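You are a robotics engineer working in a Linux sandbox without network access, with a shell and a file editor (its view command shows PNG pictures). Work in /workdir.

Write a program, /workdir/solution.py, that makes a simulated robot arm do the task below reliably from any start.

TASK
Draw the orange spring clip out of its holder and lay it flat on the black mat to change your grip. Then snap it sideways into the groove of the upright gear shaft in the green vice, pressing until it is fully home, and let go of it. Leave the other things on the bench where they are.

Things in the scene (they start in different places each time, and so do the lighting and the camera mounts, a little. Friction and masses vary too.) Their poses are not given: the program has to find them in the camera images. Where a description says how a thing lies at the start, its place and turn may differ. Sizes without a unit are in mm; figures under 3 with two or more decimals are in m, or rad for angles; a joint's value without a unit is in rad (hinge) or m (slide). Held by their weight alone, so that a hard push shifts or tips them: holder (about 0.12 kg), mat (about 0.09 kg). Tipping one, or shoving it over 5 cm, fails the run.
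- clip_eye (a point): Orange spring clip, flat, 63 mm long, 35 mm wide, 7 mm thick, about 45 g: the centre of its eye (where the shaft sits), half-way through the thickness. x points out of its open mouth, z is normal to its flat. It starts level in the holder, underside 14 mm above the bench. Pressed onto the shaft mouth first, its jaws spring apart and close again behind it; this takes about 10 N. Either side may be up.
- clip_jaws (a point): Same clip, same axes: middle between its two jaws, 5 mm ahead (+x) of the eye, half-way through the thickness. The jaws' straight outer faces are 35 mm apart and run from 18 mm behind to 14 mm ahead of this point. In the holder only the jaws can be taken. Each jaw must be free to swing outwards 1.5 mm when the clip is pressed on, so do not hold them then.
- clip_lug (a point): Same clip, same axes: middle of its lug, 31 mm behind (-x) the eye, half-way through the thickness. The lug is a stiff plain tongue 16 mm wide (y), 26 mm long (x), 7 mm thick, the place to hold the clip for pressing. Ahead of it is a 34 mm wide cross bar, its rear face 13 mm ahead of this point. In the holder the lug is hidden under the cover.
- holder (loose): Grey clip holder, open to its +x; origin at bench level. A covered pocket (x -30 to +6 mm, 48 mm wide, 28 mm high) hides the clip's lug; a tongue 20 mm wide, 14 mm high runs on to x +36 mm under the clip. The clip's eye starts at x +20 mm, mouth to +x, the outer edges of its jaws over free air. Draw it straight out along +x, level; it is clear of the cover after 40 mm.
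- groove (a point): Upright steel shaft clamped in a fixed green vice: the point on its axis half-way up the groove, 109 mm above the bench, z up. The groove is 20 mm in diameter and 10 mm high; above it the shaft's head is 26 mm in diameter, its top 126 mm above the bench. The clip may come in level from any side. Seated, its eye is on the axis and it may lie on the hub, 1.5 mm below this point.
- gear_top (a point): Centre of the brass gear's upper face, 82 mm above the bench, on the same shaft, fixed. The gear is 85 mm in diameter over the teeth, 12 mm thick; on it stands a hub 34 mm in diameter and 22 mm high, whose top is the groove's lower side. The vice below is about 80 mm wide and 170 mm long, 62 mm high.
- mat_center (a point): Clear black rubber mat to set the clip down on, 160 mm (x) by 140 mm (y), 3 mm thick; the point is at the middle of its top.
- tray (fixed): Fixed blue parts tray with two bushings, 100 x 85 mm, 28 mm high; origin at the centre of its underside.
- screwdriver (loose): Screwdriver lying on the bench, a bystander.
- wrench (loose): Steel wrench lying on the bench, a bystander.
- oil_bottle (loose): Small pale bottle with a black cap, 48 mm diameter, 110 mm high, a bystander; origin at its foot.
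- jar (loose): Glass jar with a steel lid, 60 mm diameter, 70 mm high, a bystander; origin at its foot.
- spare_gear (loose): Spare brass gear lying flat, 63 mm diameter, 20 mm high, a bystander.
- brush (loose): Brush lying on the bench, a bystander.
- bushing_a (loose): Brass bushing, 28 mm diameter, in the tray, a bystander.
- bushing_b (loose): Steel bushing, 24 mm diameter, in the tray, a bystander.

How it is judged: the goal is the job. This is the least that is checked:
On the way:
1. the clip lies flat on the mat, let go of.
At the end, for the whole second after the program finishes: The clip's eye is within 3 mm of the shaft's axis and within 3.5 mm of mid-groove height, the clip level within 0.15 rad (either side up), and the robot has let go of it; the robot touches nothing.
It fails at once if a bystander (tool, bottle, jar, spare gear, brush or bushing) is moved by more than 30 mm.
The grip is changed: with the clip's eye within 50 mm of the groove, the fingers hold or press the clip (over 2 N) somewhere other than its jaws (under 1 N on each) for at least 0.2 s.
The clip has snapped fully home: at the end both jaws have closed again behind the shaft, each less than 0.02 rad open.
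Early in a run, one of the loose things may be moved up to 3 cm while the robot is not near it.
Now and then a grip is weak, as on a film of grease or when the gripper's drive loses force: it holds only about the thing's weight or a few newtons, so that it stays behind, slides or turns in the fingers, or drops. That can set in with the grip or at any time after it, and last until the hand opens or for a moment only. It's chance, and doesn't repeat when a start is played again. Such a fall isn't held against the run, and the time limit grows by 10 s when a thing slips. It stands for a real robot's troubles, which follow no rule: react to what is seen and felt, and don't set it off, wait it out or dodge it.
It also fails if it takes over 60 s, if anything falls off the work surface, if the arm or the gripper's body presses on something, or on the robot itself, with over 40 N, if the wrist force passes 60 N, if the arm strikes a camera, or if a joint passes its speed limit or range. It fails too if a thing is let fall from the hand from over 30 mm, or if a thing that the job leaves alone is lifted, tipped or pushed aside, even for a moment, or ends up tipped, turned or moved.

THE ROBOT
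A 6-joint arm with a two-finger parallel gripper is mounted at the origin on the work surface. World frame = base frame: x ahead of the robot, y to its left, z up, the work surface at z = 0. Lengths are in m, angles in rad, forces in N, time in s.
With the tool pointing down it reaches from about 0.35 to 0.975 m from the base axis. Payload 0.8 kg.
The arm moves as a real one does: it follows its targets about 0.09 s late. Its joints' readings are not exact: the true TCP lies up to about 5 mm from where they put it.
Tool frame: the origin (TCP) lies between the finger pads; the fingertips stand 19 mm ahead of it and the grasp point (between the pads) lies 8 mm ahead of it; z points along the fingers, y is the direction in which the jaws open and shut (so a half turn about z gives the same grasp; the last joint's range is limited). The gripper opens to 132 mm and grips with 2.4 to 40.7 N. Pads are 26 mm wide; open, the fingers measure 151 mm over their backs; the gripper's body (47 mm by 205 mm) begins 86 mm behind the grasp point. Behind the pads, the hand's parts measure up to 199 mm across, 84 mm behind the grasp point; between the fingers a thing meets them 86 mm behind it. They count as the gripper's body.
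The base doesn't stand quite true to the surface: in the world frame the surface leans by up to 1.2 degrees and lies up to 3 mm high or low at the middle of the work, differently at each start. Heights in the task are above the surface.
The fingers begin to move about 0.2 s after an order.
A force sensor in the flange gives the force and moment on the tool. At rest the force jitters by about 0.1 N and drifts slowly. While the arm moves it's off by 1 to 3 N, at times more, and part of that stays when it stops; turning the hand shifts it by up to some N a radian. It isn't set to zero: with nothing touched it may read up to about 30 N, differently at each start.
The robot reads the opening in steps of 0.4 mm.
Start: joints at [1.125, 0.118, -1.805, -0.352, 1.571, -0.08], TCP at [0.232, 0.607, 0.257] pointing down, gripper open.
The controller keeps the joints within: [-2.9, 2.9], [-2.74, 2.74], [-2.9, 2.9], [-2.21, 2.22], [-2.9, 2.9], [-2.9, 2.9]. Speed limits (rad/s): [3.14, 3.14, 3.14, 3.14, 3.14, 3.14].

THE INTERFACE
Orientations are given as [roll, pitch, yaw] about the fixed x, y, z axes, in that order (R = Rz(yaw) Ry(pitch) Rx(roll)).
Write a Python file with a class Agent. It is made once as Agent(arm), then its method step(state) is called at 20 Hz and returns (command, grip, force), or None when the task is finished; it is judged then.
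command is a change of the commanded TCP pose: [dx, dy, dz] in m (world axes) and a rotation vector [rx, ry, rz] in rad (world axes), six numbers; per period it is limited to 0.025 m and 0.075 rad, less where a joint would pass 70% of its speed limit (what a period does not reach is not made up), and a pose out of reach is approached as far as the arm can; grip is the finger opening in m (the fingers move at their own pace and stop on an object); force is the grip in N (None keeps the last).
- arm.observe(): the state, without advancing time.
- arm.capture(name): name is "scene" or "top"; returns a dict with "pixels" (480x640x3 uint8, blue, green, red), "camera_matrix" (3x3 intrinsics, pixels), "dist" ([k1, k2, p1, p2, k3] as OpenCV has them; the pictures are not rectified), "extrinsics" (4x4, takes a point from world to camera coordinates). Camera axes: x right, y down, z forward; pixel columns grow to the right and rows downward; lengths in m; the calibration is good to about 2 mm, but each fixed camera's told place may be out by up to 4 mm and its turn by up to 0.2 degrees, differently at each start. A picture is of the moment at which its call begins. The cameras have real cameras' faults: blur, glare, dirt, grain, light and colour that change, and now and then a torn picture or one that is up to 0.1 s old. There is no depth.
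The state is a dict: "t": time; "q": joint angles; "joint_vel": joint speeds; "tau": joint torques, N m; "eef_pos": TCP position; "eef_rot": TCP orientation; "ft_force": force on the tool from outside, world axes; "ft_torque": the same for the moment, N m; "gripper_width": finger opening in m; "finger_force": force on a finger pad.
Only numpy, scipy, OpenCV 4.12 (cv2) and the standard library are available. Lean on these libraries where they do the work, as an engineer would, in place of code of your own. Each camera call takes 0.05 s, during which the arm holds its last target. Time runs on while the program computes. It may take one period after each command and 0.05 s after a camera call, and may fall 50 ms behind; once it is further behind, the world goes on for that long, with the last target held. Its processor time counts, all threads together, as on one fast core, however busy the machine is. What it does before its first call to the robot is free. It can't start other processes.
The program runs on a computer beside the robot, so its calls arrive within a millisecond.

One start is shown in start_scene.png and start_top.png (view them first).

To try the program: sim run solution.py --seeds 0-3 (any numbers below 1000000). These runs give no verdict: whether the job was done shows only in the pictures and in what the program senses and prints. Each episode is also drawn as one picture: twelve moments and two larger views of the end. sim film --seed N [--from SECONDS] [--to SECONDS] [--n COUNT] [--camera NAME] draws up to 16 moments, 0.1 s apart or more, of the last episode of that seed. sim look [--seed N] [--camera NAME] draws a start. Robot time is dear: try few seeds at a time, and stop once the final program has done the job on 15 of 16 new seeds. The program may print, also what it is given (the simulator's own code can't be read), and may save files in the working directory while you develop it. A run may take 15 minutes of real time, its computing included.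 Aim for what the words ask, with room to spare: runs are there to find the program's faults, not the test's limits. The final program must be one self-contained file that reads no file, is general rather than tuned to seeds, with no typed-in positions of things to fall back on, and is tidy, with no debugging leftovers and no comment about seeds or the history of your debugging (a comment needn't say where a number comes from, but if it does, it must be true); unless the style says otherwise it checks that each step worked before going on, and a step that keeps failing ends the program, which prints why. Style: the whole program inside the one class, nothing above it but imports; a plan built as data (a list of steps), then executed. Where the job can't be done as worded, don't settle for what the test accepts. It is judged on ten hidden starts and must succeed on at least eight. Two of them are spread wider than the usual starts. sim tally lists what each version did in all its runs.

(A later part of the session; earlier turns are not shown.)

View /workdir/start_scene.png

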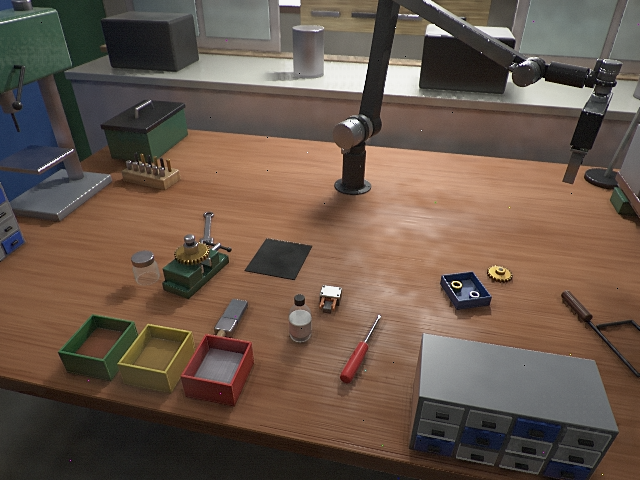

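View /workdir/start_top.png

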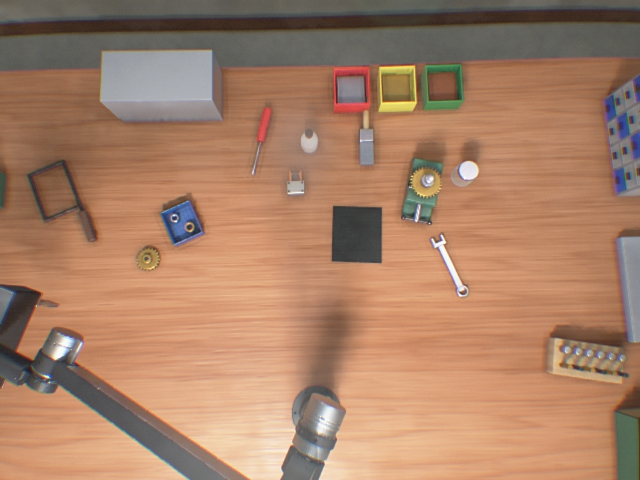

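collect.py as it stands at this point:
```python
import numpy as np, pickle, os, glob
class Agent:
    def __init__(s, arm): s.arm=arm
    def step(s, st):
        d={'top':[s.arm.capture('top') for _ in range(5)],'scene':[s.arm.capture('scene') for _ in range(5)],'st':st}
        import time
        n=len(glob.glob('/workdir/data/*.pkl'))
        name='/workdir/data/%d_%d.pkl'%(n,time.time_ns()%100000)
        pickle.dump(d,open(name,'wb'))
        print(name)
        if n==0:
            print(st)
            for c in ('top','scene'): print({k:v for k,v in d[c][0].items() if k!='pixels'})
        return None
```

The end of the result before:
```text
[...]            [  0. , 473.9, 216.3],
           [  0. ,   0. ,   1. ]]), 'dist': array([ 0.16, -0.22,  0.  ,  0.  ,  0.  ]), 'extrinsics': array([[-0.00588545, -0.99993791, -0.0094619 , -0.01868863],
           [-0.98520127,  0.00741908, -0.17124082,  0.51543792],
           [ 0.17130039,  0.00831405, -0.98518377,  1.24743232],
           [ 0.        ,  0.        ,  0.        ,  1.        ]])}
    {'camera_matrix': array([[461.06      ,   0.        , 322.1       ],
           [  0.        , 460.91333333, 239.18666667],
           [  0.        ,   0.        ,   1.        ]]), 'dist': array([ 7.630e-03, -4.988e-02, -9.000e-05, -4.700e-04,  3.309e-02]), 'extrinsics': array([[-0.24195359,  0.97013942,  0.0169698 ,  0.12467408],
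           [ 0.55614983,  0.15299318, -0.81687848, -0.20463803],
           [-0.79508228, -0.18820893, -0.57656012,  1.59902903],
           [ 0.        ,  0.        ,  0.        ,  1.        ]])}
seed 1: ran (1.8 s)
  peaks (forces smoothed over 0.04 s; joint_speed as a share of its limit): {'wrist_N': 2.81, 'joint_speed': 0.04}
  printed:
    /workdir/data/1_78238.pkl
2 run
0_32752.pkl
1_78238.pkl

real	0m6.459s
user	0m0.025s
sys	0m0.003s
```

```bash
cd /workdir; for s in $(seq 2 23); do sim run collect.py --seeds $s | grep pkl; done; ls pics | head -50; python3 -c "
import cv2,numpy as np
im=[cv2.imread(f'looks/scene_{s}.png') for s in range(12)]
im=[i[130:420,80:560] for i in im]
cv2.imwrite('z0.png',np.vstack([np.hstack(im[3*r:3*r+3]) for r in range(4)]))"
```

View /workdir/z0.png

```text
    /workdir/data/2_37000.pkl
    /workdir/data/3_85253.pkl
    /workdir/data/4_3256.pkl
    /workdir/data/5_80302.pkl
    /workdir/data/6_72344.pkl
    /workdir/data/7_25166.pkl
    /workdir/data/8_55011.pkl
    /workdir/data/9_49191.pkl
    /workdir/data/10_6751.pkl
    /workdir/data/11_29255.pkl
    /workdir/data/12_4553.pkl
    /workdir/data/13_17896.pkl
    /workdir/data/14_75590.pkl
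    /workdir/data/15_25647.pkl
    /workdir/data/16_50102.pkl
    /workdir/data/17_9171.pkl
    /workdir/data/18_62698.pkl
    /workdir/data/19_23728.pkl
    /workdir/data/20_77948.pkl
    /workdir/data/21_6793.pkl
    /workdir/data/22_81129.pkl
    /workdir/data/23_19819.pkl
look_1.png
look_2.png
```

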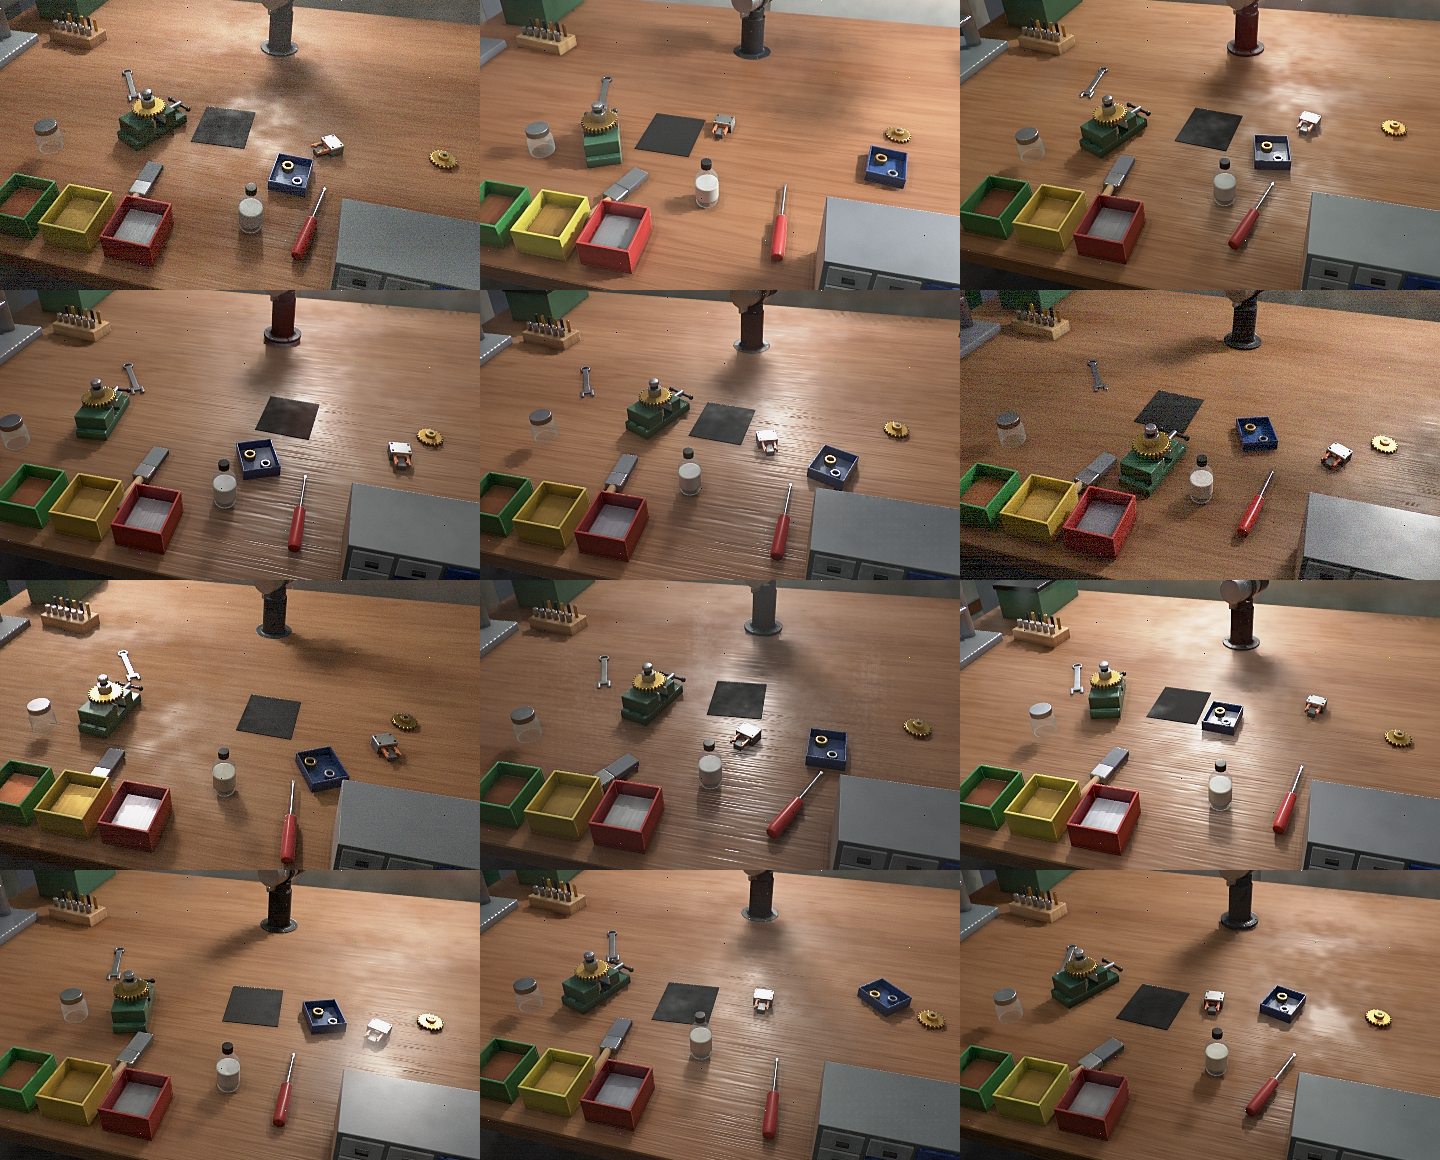

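```bash
cd /workdir; cat > util.py <<'E'
import cv2,numpy as np,pickle,glob
def load(s): return pickle.load(open(glob.glob(f'/workdir/data/{s}_*.pkl')[0],'rb'))
def proj(c,P):
    E=c['extrinsics'];return cv2.projectPoints(np.asarray(P,float).reshape(-1,3),cv2.Rodrigues(E[:3,:3])[0],E[:3,3],c['camera_matrix'],c['dist'])[0].reshape(-1,2)
def back(c,uv,z):
    n=cv2.undistortPoints(np.array(uv,float).reshape(-1,1,2),c['camera_matrix'],c['dist']).reshape(2)
    E=c['extrinsics'];o=-E[:3,:3].T@E[:3,3];d=E[:3,:3].T@np.r_[n,1];return o+d*(z-o[2])/d[2]
def avg(d,n): return np.median([c['pixels'] for c in d[n]],0).astype(np.uint8)
def sheet(ims,n,name):
    ims=list(ims)
    while len(ims)%n: ims.append(ims[0]*0)
    cv2.imwrite(name,np.vstack([np.hstack(ims[i:i+n]) for i in range(0,len(ims),n)]))
E
cat > t.py <<'E'
from util import *
H=[(150,198),(711,213),(1100,228),(107,491),(668,510),(1073,506),(97,825),(700,808),(1086,885),(112,1157),(672,1152),(1188,1167),(159,184),(657,213),(1140,204),(141,485),(665,527),(1164,542),(205,791),(693,840),(1048,806),(132,1186),(669,1173),(1139,1104)]
o=[]
for s,(u,v) in enumerate(H):
    d=load(s);u=u%480+80;v=v%320+20
    P=back(d['top'][0],(u,v),.02)
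    E=d['top'][0]['extrinsics'];E2=d['scene'][0]['extrinsics']
    print(s,P.round(3),(-E[:3,:3].T@E[:3,3]).round(2),(-E2[:3,:3].T@E2[:3,3]).round(2),[round(c['pixels'].mean()) for c in d['top']])
    for n in('top','scene'):
        x,y=proj(d[n][0],P)[0].astype(int)
        o.append(cv2.resize(avg(d,n)[y-20:y+20,x-20:x+20],(200,200),interpolation=cv2.INTER_CUBIC))
sheet(o,8,'z.png')
E
python3 t.py
```

View /workdir/z.png

```text
0 [0.517 0.214 0.02 ] [ 0.29 -0.03  1.32] [1.42 0.21 0.75] [135, 135, 135, 140, 135]
1 [0.471 0.004 0.02 ] [ 0.3  -0.01  1.34] [1.43 0.2  0.7 ] [142, 145, 144, 144, 149]
2 [0.428 0.241 0.02 ] [ 0.28 -0.01  1.34] [1.43 0.21 0.74] [110, 115, 114, 111, 114]
3 [0.562 0.369 0.02 ] [ 0.27 -0.02  1.33] [1.42 0.2  0.75] [130, 130, 128, 130, 130]
4 [0.539 0.133 0.02 ] [ 0.29 -0.02  1.35] [1.44 0.24 0.73] [123, 115, 122, 123, 123]
5 [0.544 0.321 0.02 ] [ 0.29 -0.02  1.33] [1.42 0.19 0.74] [166, 164, 168, 164, 164]
6 [0.551 0.361 0.02 ] [ 0.33 -0.03  1.33] [1.43 0.21 0.73] [120, 120, 125, 120, 120]
7 [0.597 0.049 0.02 ] [ 0.26 -0.04  1.32] [1.4  0.19 0.72] [132, 137, 132, 129, 129]
8 [0.375 0.265 0.02 ] [0.32 0.   1.33] [1.45 0.22 0.7 ] [87, 87, 89, 87, 89]
9 [0.533 0.33  0.02 ] [0.3  0.   1.34] [1.43 0.23 0.71] [195, 192, 191, 185, 199]
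10 [0.505 0.097 0.02 ] [ 0.33 -0.03  1.35] [1.43 0.22 0.72] [143, 134, 139, 141, 139]
11 [0.485 0.022 0.02 ] [ 0.28 -0.01  1.34] [1.4  0.24 0.74] [212, 210, 211, 206, 210]
12 [0.55  0.194 0.02 ] [0.28 0.01 1.33] [1.41 0.23 0.76] [149, 151, 150, 151, 151]
13 [0.467 0.154 0.02 ] [ 0.33 -0.02  1.34] [1.45 0.22 0.73] [125, 127, 127, 126, 127]
14 [0.47  0.134 0.02 ] [0.3  0.   1.33] [1.43 0.21 0.74] [143, 144, 142, 137, 142]
15 [0.59  0.274 0.02 ] [ 0.28 -0.02  1.34] [1.42 0.18 0.73] [133, 133, 133, 137, 133]
16 [0.502 0.14  0.02 ] [ 0.29 -0.02  1.34] [1.44 0.22 0.72] [138, 136, 137, 141, 141]
17 [0.432 0.093 0.02 ] [ 0.31 -0.02  1.33] [1.42 0.19 0.74] [142, 147, 141, 141, 142]
18 [0.625 0.092 0.02 ] [ 0.28 -0.03  1.34] [1.42 0.22 0.73] [186, 186, 189, 187, 189]
19 [0.516 0.041 0.02 ] [ 0.29 -0.03  1.33] [1.44 0.2  0.74] [117, 117, 117, 117, 117]
20 [0.588 0.377 0.02 ] [0.29 0.03 1.34] [1.42 0.21 0.76] [136, 147, 136, 141, 138]
21 [0.454 0.256 0.02 ] [0.33 0.02 1.33] [1.43 0.21 0.73] [135, 132, 132, 132, 128]
22 [0.469 0.127 0.02 ] [ 0.29 -0.01  1.31] [1.43 0.24 0.73] [135, 131, 135, 135, 134]
23 [0.648 0.149 0.02 ] [0.29 0.01 1.35] [1.42 0.23 0.73] [128, 125, 126, 127, 132]
```

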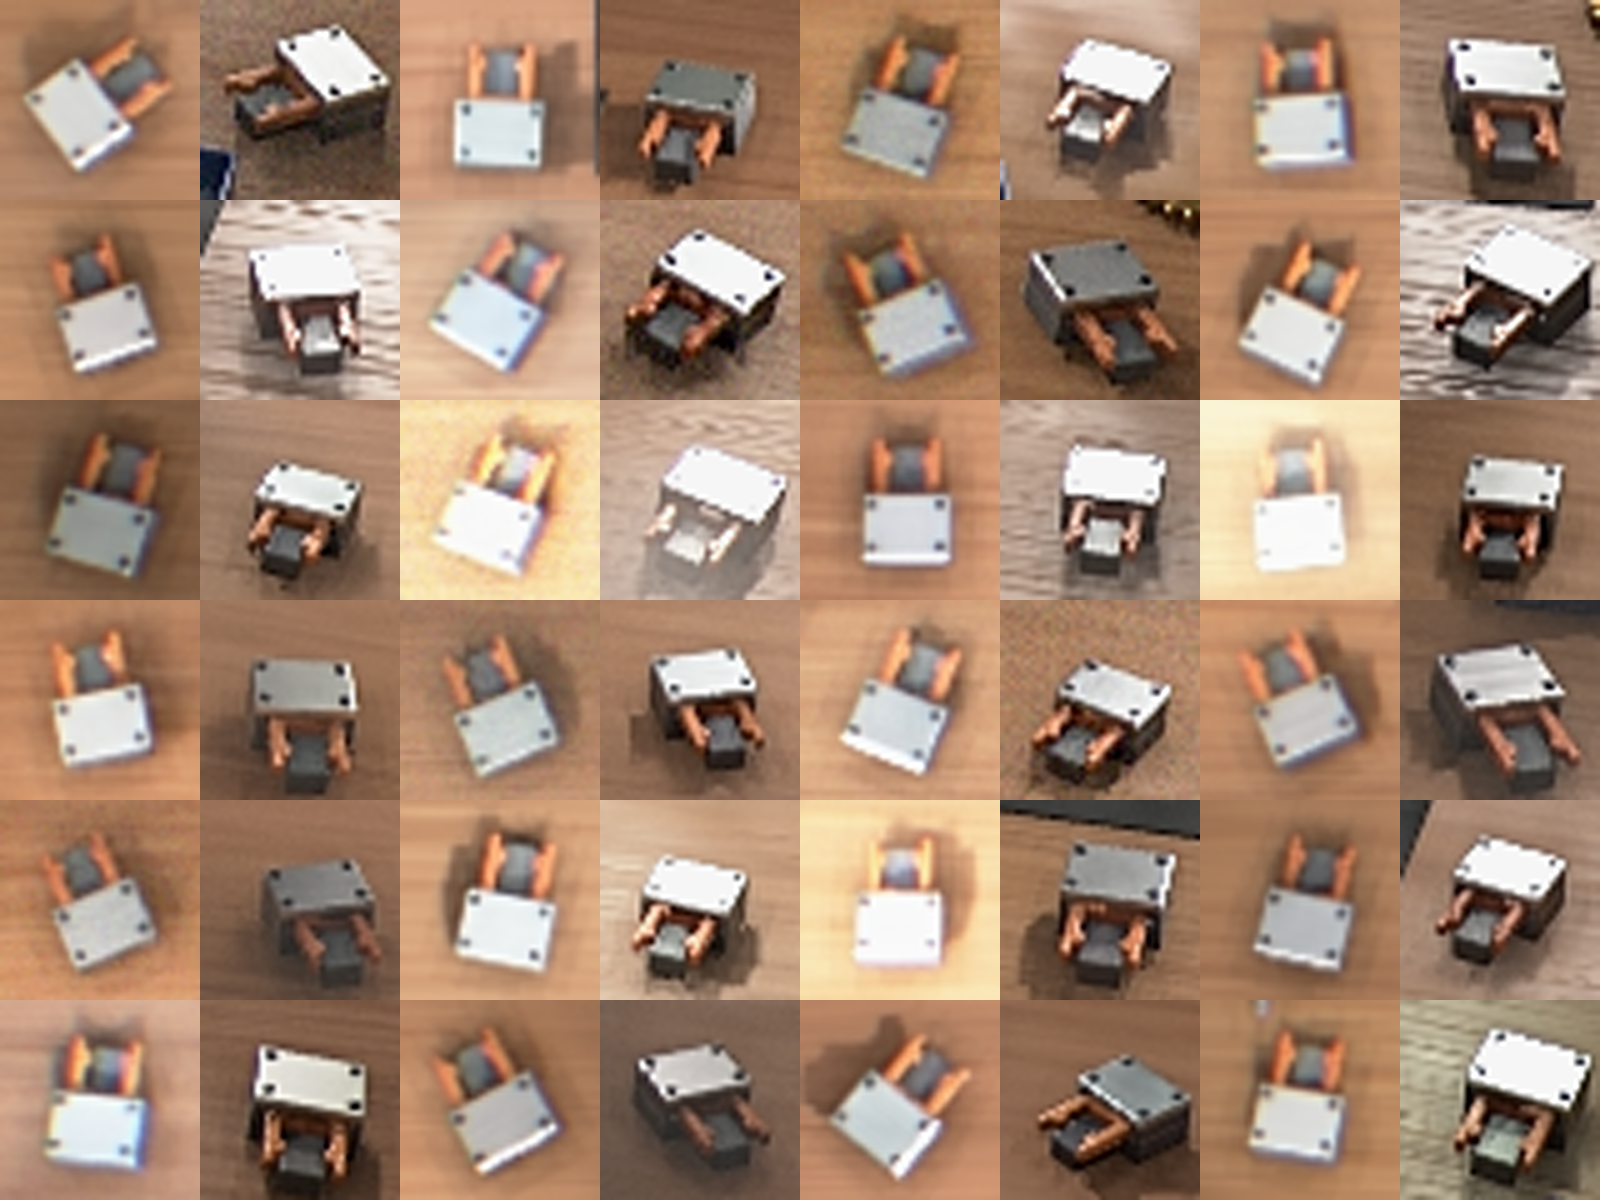

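```bash
cd /workdir; cat > t.py <<'E'
from util import *
G=[(317,180),(810,163),(1281,174),(380,486),(778,523),(1219,446),(350,814),(799,836),(1297,857),(326,1125),(830,1132),(1320,1157)]
o=[]
for s,(u,v) in enumerate(G):
    d=load(s);u=u%480+80;v=v%320+20
    P=back(d['top'][0],(u,v),.082)
    print(s,P.round(3))
    a=np.arange(-130,130,.75)/1000
    X,Y=np.meshgrid(P[0]-a,P[1]-a,indexing='ij')
    uv=proj(d['top'][0],np.stack([X,Y,X*0+.082],-1)).reshape(*X.shape,2).astype('f4')
    o.append(cv2.remap(avg(d,'top'),uv,None,cv2.INTER_CUBIC))
sheet(o,4,'z.png')
E
python3 t.py
```

View /workdir/z.png

```text
0 [ 0.551 -0.239  0.082]
1 [ 0.594 -0.266  0.082]
2 [ 0.576 -0.253  0.082]
3 [ 0.577 -0.379  0.082]
4 [ 0.496 -0.172  0.082]
5 [ 0.692 -0.087  0.082]
6 [ 0.578 -0.328  0.082]
7 [ 0.51  -0.219  0.082]
8 [ 0.46  -0.298  0.082]
9 [ 0.596 -0.263  0.082]
10 [ 0.562 -0.333  0.082]
11 [ 0.5   -0.333  0.082]
```

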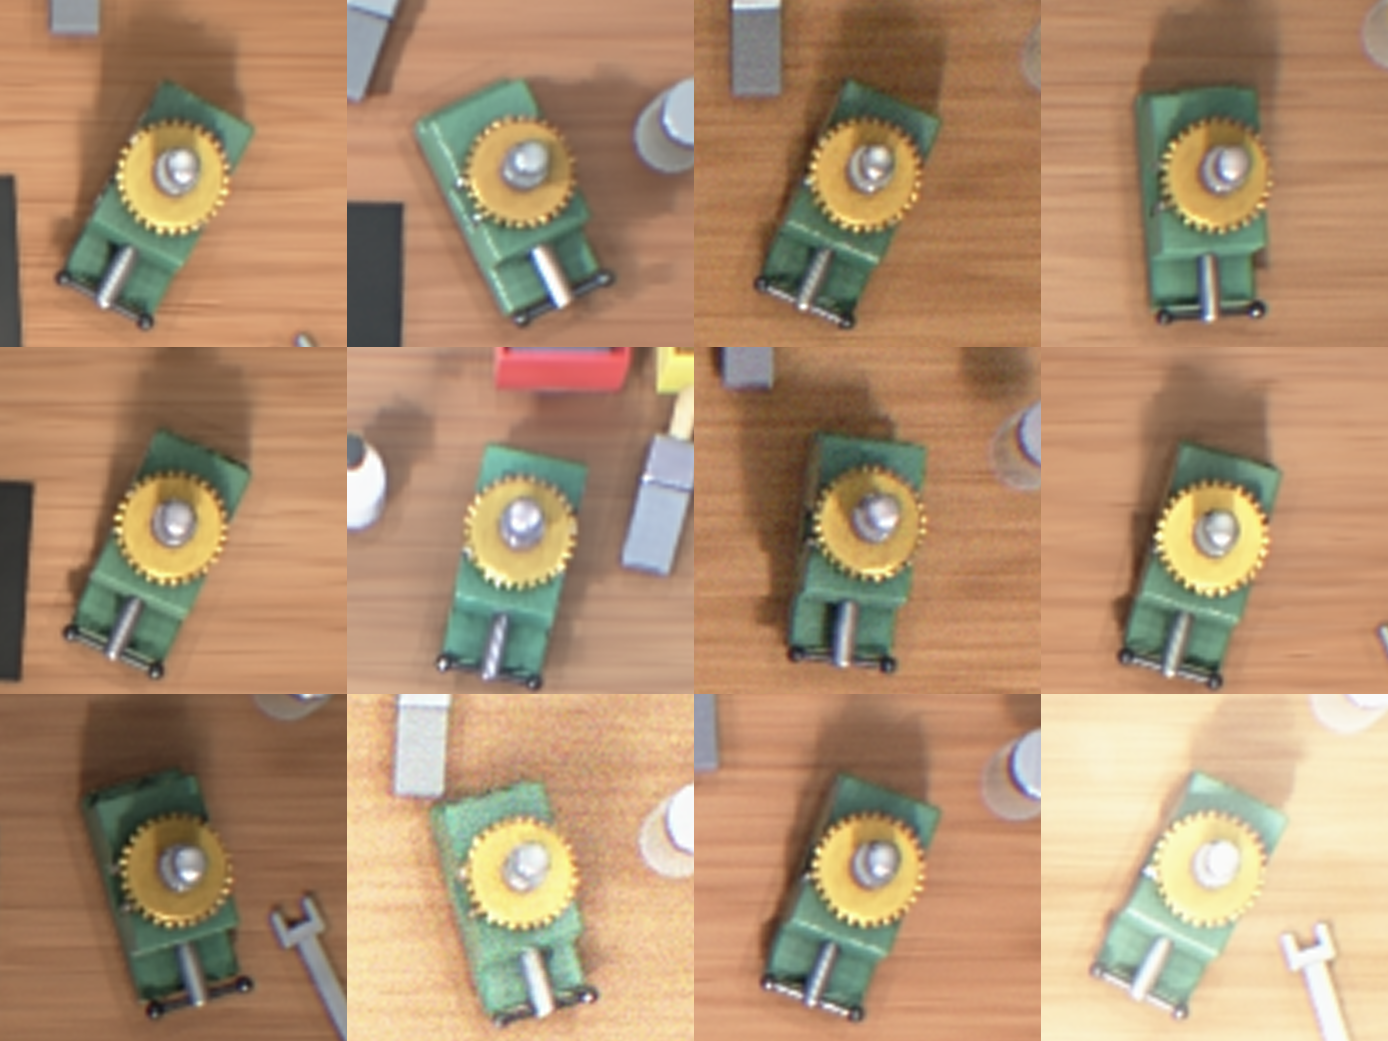

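```bash
cd /workdir; cat > vis.py <<'E'
import cv2
import numpy as np
from scipy.optimize import least_squares


class Vis:
    COLOURS = {"wood": (80, 115, 170), "grey": (185, 185, 185), "dark": (95, 95, 100), "orange": (50, 105, 205),
               "black": (45, 45, 45), "green": (100, 135, 80), "brass": (65, 160, 200), "screw": (90, 90, 90)}
    CLIP = [("box", -44, -18, -8, 8), ("box", -18, -11, -17, 17), ("box", -13, 19, 11, 17.5),
            ("box", -13, 19, -17.5, -11), ("box", 5, 11, 8.5, 12), ("box", 5, 11, -12, -8.5)]
    MODELS = {
        "vice": [("green", (10, 35, 60), [("box", -102, 62, -37, 37)]),
                 ("brass", (76, 82), [("disc", 0, 0, 40.5)]),
                 ("grey", (88, 104), [("disc", 0, 0, 16)]),
                 ("grey", (124,), [("disc", 0, 0, 13)])],
        "mat": [("black", (3,), [("box", -80, 80, -70, 70)])],
        "holder": [("dark", (14,), [("box", -20, 16, -10, 10)]),
                   ("orange", (15, 21), CLIP[2:]),
                   ("grey", (28,), [("box", -50, -14, -24, 24)]),
                   ("screw", (28,), [("disc", x, y, 2.3) for x in (-44.5, -19.5) for y in (-19.5, 19.5)])],
        "clip": [("orange", (7,), CLIP)],
    }

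    @staticmethod
    def project(shot, points):
        e = shot["extrinsics"]
        cam = np.asarray(points, float) @ e[:3, :3].T + e[:3, 3]
        x, y = cam[..., 0] / cam[..., 2], cam[..., 1] / cam[..., 2]
        k1, k2, p1, p2, k3 = shot["dist"]
        r2 = x * x + y * y
        gain = 1 + r2 * (k1 + r2 * (k2 + r2 * k3))
        k = shot["camera_matrix"]
        return np.stack([k[0, 0] * (x * gain + 2 * p1 * x * y + p2 * (r2 + 2 * x * x)) + k[0, 2],
                         k[1, 1] * (y * gain + p1 * (r2 + 2 * y * y) + 2 * p2 * x * y) + k[1, 2]], -1)

    def plan_view(self, shot, centre, half, pitch, z):
        ax = [c + pitch * np.arange(-round(h / pitch), round(h / pitch) + 1) for c, h in zip(centre, np.broadcast_to(half, 2))]
        grid = np.stack(np.meshgrid(*ax, [z], indexing="ij"), -1)[:, :, 0]
        uv = self.project(shot, grid).astype(np.float32)
        return cv2.remap(shot["pixels"], uv, None, cv2.INTER_LINEAR, borderMode=cv2.BORDER_REPLICATE), grid

    @staticmethod
    def coverage(layers, pose, xy_at, blur):
        c, s = np.cos(pose[2]), np.sin(pose[2])
        shares, free = [], 1.0
        for _, heights, shapes in reversed(layers):
            distance = np.inf
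            for height in heights:
                x, y = np.moveaxis(1000 * (xy_at(height / 1000) - pose[:2]), -1, 0)
                x, y = c * x + s * y, c * y - s * x
                for kind, *v in shapes:
                    d = (np.hypot(x - v[0], y - v[1]) - v[2] if kind == "disc" else
                         np.maximum(np.maximum(v[0] - x, x - v[1]), np.maximum(v[2] - y, y - v[3])))
                    distance = np.minimum(distance, d)
            inside = 0.5 - 0.5 * np.tanh(distance / blur)
            shares.append(free * inside)
            free = free * (1 - inside)
        return np.stack(shares + [free], -1)[..., ::-1]

    @staticmethod
    def features(bgr):
        b, g, r = np.moveaxis(np.log(bgr + 12.0), -1, 0)
        return np.stack([r - g, g - b, 0.25 * g], -1).astype(np.float32)

    def candidates(self, shot, name, centre, half, pitch, radius, middle, turns, ground, base=0.0, count=3):
        layers = self.MODELS[name]
        z = base + layers[min(1, len(layers) - 1)][1][-1] / 1000
        view, grid = self.plan_view(shot, centre, np.add(half, radius), pitch, z)
        view = self.features(view)
        n = round(radius / pitch)
        local = np.stack(np.meshgrid(*[pitch * np.arange(-n, n + 1)] * 2, indexing="ij"), -1)
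        palette = np.array([self.COLOURS[k] for k in [ground] + [l[0] for l in layers]], float)
        poses = [np.array([-middle * np.cos(a), -middle * np.sin(a), a]) for a in turns]
        scores = np.array([cv2.matchTemplate(view, self.features(self.coverage(layers, p, lambda _: local, 2.5) @ palette), cv2.TM_CCOEFF_NORMED) for p in poses])
        found = []
        for _ in range(count):
            k, i, j = np.unravel_index(scores.argmax(), scores.shape)
            found.append((float(scores[k, i, j]), poses[k] + [*grid[i + n, j + n, :2], 0]))
            scores[:, max(i - n // 2, 0):i + n // 2 + 1, max(j - n // 2, 0):j + n // 2 + 1] = -1
        return found

    def refine(self, shot, name, pose, pitch, radius, middle, base=0.0):
        layers = self.MODELS[name]
        centre = pose[:2] + middle * np.array([np.cos(pose[2]), np.sin(pose[2])])
        z = base + layers[min(1, len(layers) - 1)][1][-1] / 1000
        view, grid = self.plan_view(shot, centre, radius, pitch, z)
        keep = np.linalg.norm(grid[..., :2] - centre, axis=-1) < radius
        view, grid = view[keep].astype(float), grid[keep]
        e = shot["extrinsics"]
        ray = grid + e[:3, :3].T @ e[:3, 3]
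        slope = ray[:, :2] / ray[:, 2:]
        ramp = (grid[:, :2] - centre) / radius
        mix = np.array([[1/3, 1/3, 1/3], [-.8, 0, .8], [-.5, 1, -.5]]).T
        view = view @ mix
        def misfit(p):
            shares = self.coverage(layers, p, lambda h: grid[:, :2] + slope * (base + h - z), 2.4)
            design = np.column_stack([shares, shares[:, :1] * ramp])
            self.colours = np.linalg.solve(design.T @ design + 1e-6 * np.eye(design.shape[1]), design.T @ view)
            return (view - design @ self.colours).ravel()
        fit = least_squares(misfit, pose, x_scale=[.001, .001, .03], method="lm", max_nfev=12, xtol=1e-4, ftol=1e-4)
        self.colours = self.colours[:-2] @ np.linalg.inv(mix)
        return 1 - 2 * fit.cost / (view.var(0).sum() * len(view)), fit.x
E
cat > t.py <<'E'
from util import *
from vis import Vis
import time
cv2.setNumThreads(1)
V=Vis();o=[]
S={'vice':(.005,.1,-.02,np.arange(18)*np.pi/9,.0025,.058,0),'mat':(.007,.11,0,np.arange(12)*np.pi/12,.004,.115,0),'holder':(.003,.045,-.016,np.arange(20)*np.pi/10,.002,.046,-.016)}
for s in range(24):
    d=load(s);sh=dict(d['top'][0]);sh['pixels']=avg(d,'top').astype('f4')
    for n,(p,r,m,T,p2,r2,m2) in S.items():
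        t=time.process_time()
        C=V.candidates(sh,n,(.55,0),(.27,.55),p,r,m,T,'wood');t1=time.process_time()-t
        t=time.process_time()
        q,P=V.refine(sh,n,C[0][1],p2,r2,m2);t2=time.process_time()-t
        print(s,n,[round(c[0],2) for c in C],round(q,2),P.round(3),(P-C[0][1]).round(3),'%.2f %.2f'%(t1,t2))
        if n!='mat':
            R=.06 if n=='vice' else .055
            v,g=V.plan_view(sh,P[:2],R,R/100,.082 if n=='vice' else .025)
            c=V.coverage(V.MODELS[n],P,lambda h:g[...,:2],.1).argmax(-1).astype('u1')
            v[cv2.morphologyEx(c,cv2.MORPH_GRADIENT,np.ones((2,2)))>0]=(255,0,0)
            o.append(v[::-1,::-1].astype('u1'))
sheet(o,8,'z.png')
E
OMP_NUM_THREADS=1 OPENBLAS_NUM_THREADS=1 python3 t.py
```

View /workdir/z.png

```text
0 vice [0.78, 0.47, 0.46] 0.79 [ 0.548 -0.239  5.792] [-0.001 -0.002 -0.142] 0.14 0.02
0 mat [0.91, 0.54, 0.53] 0.9 [ 0.484 -0.059  0.039] [-0.003 -0.003  0.039] 0.03 0.01
0 holder [0.88, 0.74, 0.71] 0.87 [0.532 0.201 5.413] [-0.001  0.001  0.072] 0.21 0.02
1 vice [0.69, 0.51, 0.5] 0.79 [ 0.596 -0.266  0.416] [ 0.002 -0.003  0.067] 0.13 0.02
1 mat [0.92, 0.55, 0.45] 0.94 [ 0.512 -0.119 -0.022] [ 0.004 -0.    -0.022] 0.03 0.01
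1 holder [0.91, 0.78, 0.73] 0.92 [ 0.488  0.005 -0.065] [-0.    -0.001 -0.065] 0.20 0.01
2 vice [0.76, 0.56, 0.52] 0.8 [ 0.575 -0.251  5.865] [-0.003 -0.004 -0.069] 0.13 0.02
2 mat [0.93, 0.54, 0.45] 0.98 [ 0.484 -0.014 -0.091] [-0.003  0.    -0.091] 0.04 0.01
2 holder [0.89, 0.75, 0.74] 0.77 [0.445 0.234 6.015] [-0.     0.002  0.046] 0.22 0.01
3 vice [0.75, 0.53, 0.43] 0.75 [ 0.576 -0.381  0.101] [-0.004 -0.006  0.101] 0.13 0.03
3 mat [0.96, 0.55, 0.46] 0.97 [ 0.451  0.089 -0.069] [-0.001 -0.002 -0.069] 0.03 0.01
3 holder [0.78, 0.75, 0.74] 0.74 [0.576 0.373 0.168] [-0.002  0.004  0.168] 0.20 0.02
4 vice [0.85, 0.49, 0.44] 0.78 [ 0.49  -0.171  5.86 ] [-0.004  0.001 -0.074] 0.13 0.02
4 mat [0.92, 0.56, 0.46] 0.96 [ 0.464  0.005 -0.069] [-0.002 -0.002 -0.069] 0.03 0.01
4 holder [0.9, 0.76, 0.76] 0.85 [0.556 0.141 0.364] [-0.001  0.001  0.05 ] 0.20 0.01
5 vice [0.79, 0.49, 0.46] 0.82 [ 0.684 -0.086  6.088] [0.001 0.001 0.154] 0.13 0.02
5 mat [0.94, 0.55, 0.42] 0.99 [ 0.455 -0.116 -0.093] [ 0.003  0.003 -0.093] 0.03 0.01
5 holder [0.81, 0.71, 0.7] 0.76 [0.561 0.313 5.8  ] [0.001 0.004 0.145] 0.20 0.02
6 vice [0.73, 0.53, 0.45] 0.74 [ 0.576 -0.332  6.158] [-0.003 -0.     0.224] 0.13 0.02
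6 mat [0.96, 0.55, 0.43] 0.99 [ 0.476  0.07  -0.031] [ 0.003  0.    -0.031] 0.03 0.01
6 holder [0.82, 0.74, 0.72] 0.82 [0.564 0.368 0.49 ] [ 0.001 -0.002 -0.138] 0.20 0.02
7 vice [0.87, 0.55, 0.49] 0.82 [ 0.497 -0.219  5.986] [-0.002 -0.002  0.051] 0.13 0.02
7 mat [0.96, 0.56, 0.44] 0.99 [ 0.426 -0.003  0.066] [ 0.002 -0.003  0.066] 0.03 0.01
7 holder [0.88, 0.76, 0.76] 0.87 [0.608 0.041 5.885] [ 0.001 -0.002 -0.084] 0.20 0.01
8 vice [0.7, 0.47, 0.44] 0.73 [ 0.457 -0.3    0.235] [-0.003 -0.     0.235] 0.13 0.03
8 mat [0.71, 0.48, 0.47] 0.94 [ 0.426 -0.103 -0.027] [ 0.002  0.009 -0.027] 0.03 0.01
8 holder [0.87, 0.75, 0.74] 0.85 [0.393 0.257 6.058] [-0.001  0.001  0.089] 0.20 0.01
9 vice [0.67, 0.47, 0.4] 0.83 [ 0.593 -0.264  0.286] [-0.002  0.001  0.286] 0.13 0.02
9 mat [0.8, 0.47, 0.41] 0.97 [0.483 0.022 0.081] [0.003 0.001 0.081] 0.03 0.01
9 holder [0.74, 0.72, 0.69] 0.69 [0.551 0.325 5.943] [-0.002 -0.    -0.026] 0.20 0.01
10 vice [0.83, 0.51, 0.46] 0.8 [ 0.561 -0.335  5.913] [-0.003 -0.003 -0.021] 0.13 0.02
10 mat [0.96, 0.55, 0.45] 0.99 [ 0.54  -0.093  0.066] [-0.003 -0.002  0.066] 0.04 0.01
10 holder [0.91, 0.78, 0.75] 0.85 [0.521 0.097 0.057] [-0.     0.001  0.057] 0.20 0.01
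11 vice [0.65, 0.44, 0.4] 0.77 [ 0.5   -0.33   5.783] [-0.     0.003  0.198] 0.13 0.02
11 mat [0.89, 0.46, 0.45] 0.97 [ 0.517 -0.125 -0.071] [ 0.002  0.001 -0.071] 0.03 0.01
11 holder [0.8, 0.7, 0.66] 0.79 [0.499 0.027 0.105] [-0.001  0.003  0.105] 0.20 0.02
12 vice [0.84, 0.58, 0.48] 0.85 [ 0.601 -0.28   5.964] [-0.002 -0.003  0.03 ] 0.13 0.02
12 mat [0.96, 0.55, 0.45] 0.99 [ 0.423 -0.073 -0.078] [-0.001 -0.003 -0.078] 0.03 0.01
12 holder [0.89, 0.75, 0.74] 0.91 [0.567 0.2   0.242] [-0.002  0.    -0.072] 0.20 0.01
13 vice [0.87, 0.55, 0.49] 0.84 [ 0.563 -0.198  6.039] [-0.001 -0.001  0.104] 0.13 0.02
13 mat [0.93, 0.56, 0.45] 0.97 [ 0.481  0.005 -0.1  ] [ 0.001 -0.002 -0.1  ] 0.03 0.01
13 holder [0.87, 0.75, 0.74] 0.9 [0.483 0.164 0.422] [-0.002  0.003  0.108] 0.21 0.01
14 vice [0.71, 0.47, 0.46] 0.87 [ 0.476 -0.318  0.355] [-0.003 -0.005  0.006] 0.13 0.02
14 mat [0.95, 0.53, 0.48] 0.98 [ 0.554 -0.135  0.046] [-0.003 -0.002  0.046] 0.04 0.01
14 holder [0.92, 0.77, 0.74] 0.78 [0.488 0.127 5.954] [-0.002 -0.    -0.015] 0.21 0.01
15 vice [0.81, 0.56, 0.51] 0.82 [ 0.495 -0.257  5.83 ] [-0.004 -0.    -0.104] 0.13 0.02
15 mat [0.97, 0.55, 0.45] 0.97 [ 0.439  0.095 -0.03 ] [ 0.001 -0.003 -0.03 ] 0.04 0.01
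15 holder [0.86, 0.75, 0.75] 0.84 [0.606 0.285 0.495] [ 0.001 -0.    -0.134] 0.20 0.02
16 vice [0.78, 0.54, 0.49] 0.84 [ 0.453 -0.339  6.166] [-0.001  0.003  0.232] 0.13 0.03
16 mat [0.95, 0.54, 0.46] 0.98 [ 0.433 -0.125  0.071] [0.002 0.001 0.071] 0.04 0.01
16 holder [0.89, 0.75, 0.74] 0.91 [0.518 0.152 0.411] [0.    0.003 0.097] 0.20 0.01
17 vice [0.76, 0.5, 0.42] 0.75 [ 0.468 -0.338  6.116] [-0.001 -0.001  0.182] 0.13 0.02
17 mat [0.98, 0.56, 0.47] 0.99 [ 0.43  -0.046  0.021] [-0.001  0.003  0.021] 0.03 0.01
17 holder [0.87, 0.74, 0.74] 0.85 [ 0.448  0.088 -0.148] [-0.001 -0.002 -0.148] 0.20 0.01
18 vice [0.72, 0.53, 0.46] 0.73 [ 0.644 -0.283  5.868] [ 0.    -0.001 -0.066] 0.13 0.02
18 mat [0.83, 0.49, 0.45] 0.98 [0.466 0.064 0.017] [-0.     0.001  0.017] 0.03 0.01
18 holder [0.77, 0.7, 0.67] 0.8 [0.639 0.094 0.036] [-0.002  0.001  0.036] 0.20 0.02
19 vice [0.8, 0.5, 0.47] 0.78 [ 0.591 -0.291  5.839] [-0.003 -0.004 -0.095] 0.13 0.02
19 mat [0.96, 0.56, 0.44] 0.98 [ 0.488 -0.087  0.009] [0.001 0.004 0.009] 0.03 0.01
19 holder [0.91, 0.77, 0.74] 0.86 [0.531 0.036 6.079] [-0.001  0.002  0.11 ] 0.20 0.01
20 vice [0.8, 0.56, 0.45] 0.78 [ 0.493 -0.289  0.004] [-0.002 -0.004  0.004] 0.13 0.02
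20 mat [0.73, 0.57, 0.48] 0.95 [ 0.511 -0.088  0.099] [-0.004  0.017  0.099] 0.03 0.01
20 holder [0.82, 0.73, 0.73] 0.75 [ 0.603  0.377 -0.018] [ 0.001 -0.001 -0.018] 0.20 0.01
21 vice [0.78, 0.54, 0.47] 0.78 [ 0.505 -0.252  5.841] [-0.004 -0.005 -0.093] 0.13 0.02
21 mat [0.96, 0.56, 0.44] 0.99 [ 0.516  0.013 -0.076] [ 0.001 -0.001 -0.076] 0.03 0.01
21 holder [0.87, 0.74, 0.73] 0.78 [0.472 0.27  0.534] [-0.001 -0.    -0.095] 0.20 0.01
22 vice [0.78, 0.56, 0.47] 0.78 [ 0.642 -0.322  0.165] [-0.003 -0.002  0.165] 0.13 0.02
22 mat [0.95, 0.55, 0.49] 0.95 [ 0.447 -0.023  0.061] [ 0.002 -0.002  0.061] 0.03 0.01
22 holder [0.9, 0.74, 0.73] 0.87 [0.485 0.116 5.649] [ 0.    -0.001 -0.006] 0.20 0.01
23 vice [0.82, 0.53, 0.49] 0.74 [ 0.569 -0.228  5.882] [-0.    -0.001 -0.052] 0.13 0.02
23 mat [0.97, 0.57, 0.48] 0.99 [ 0.573 -0.029 -0.059] [ 0.002 -0.001 -0.059] 0.03 0.01
23 holder [0.87, 0.77, 0.77] 0.85 [ 0.665  0.147 -0.113] [ 0.    -0.    -0.113] 0.20 0.02
```

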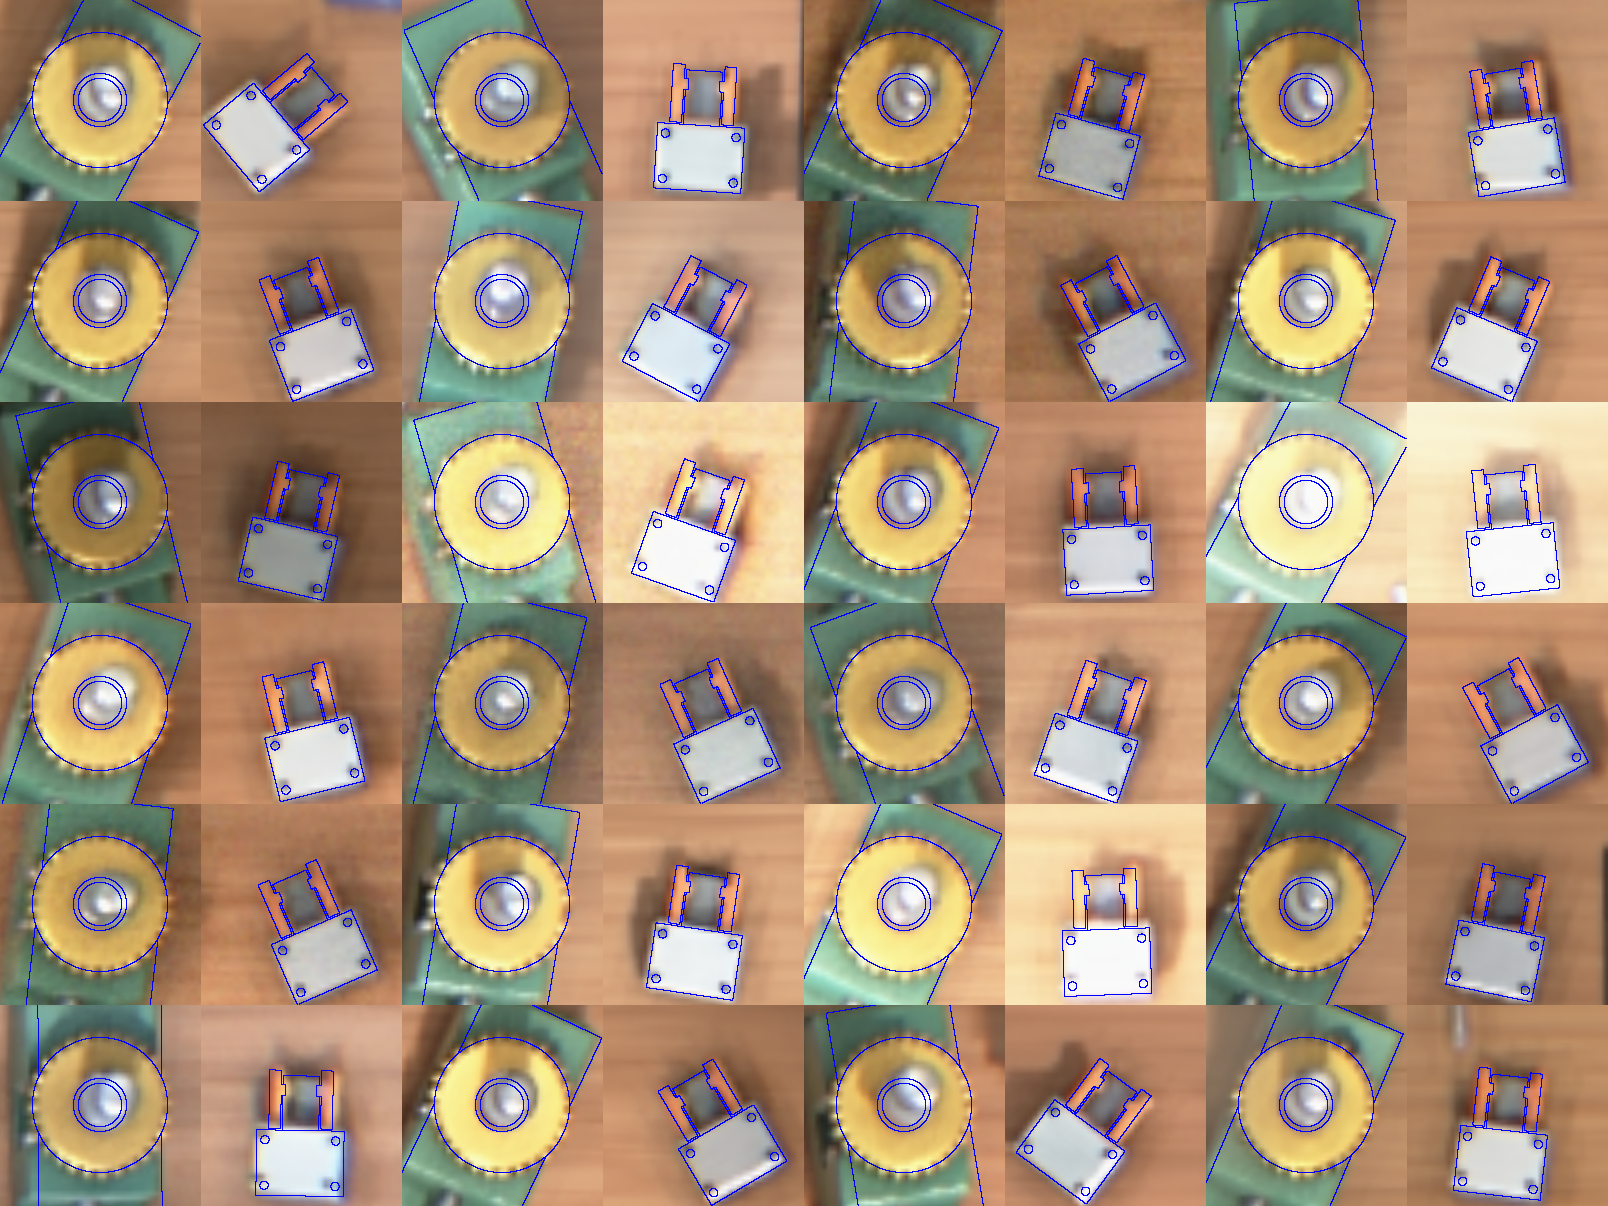

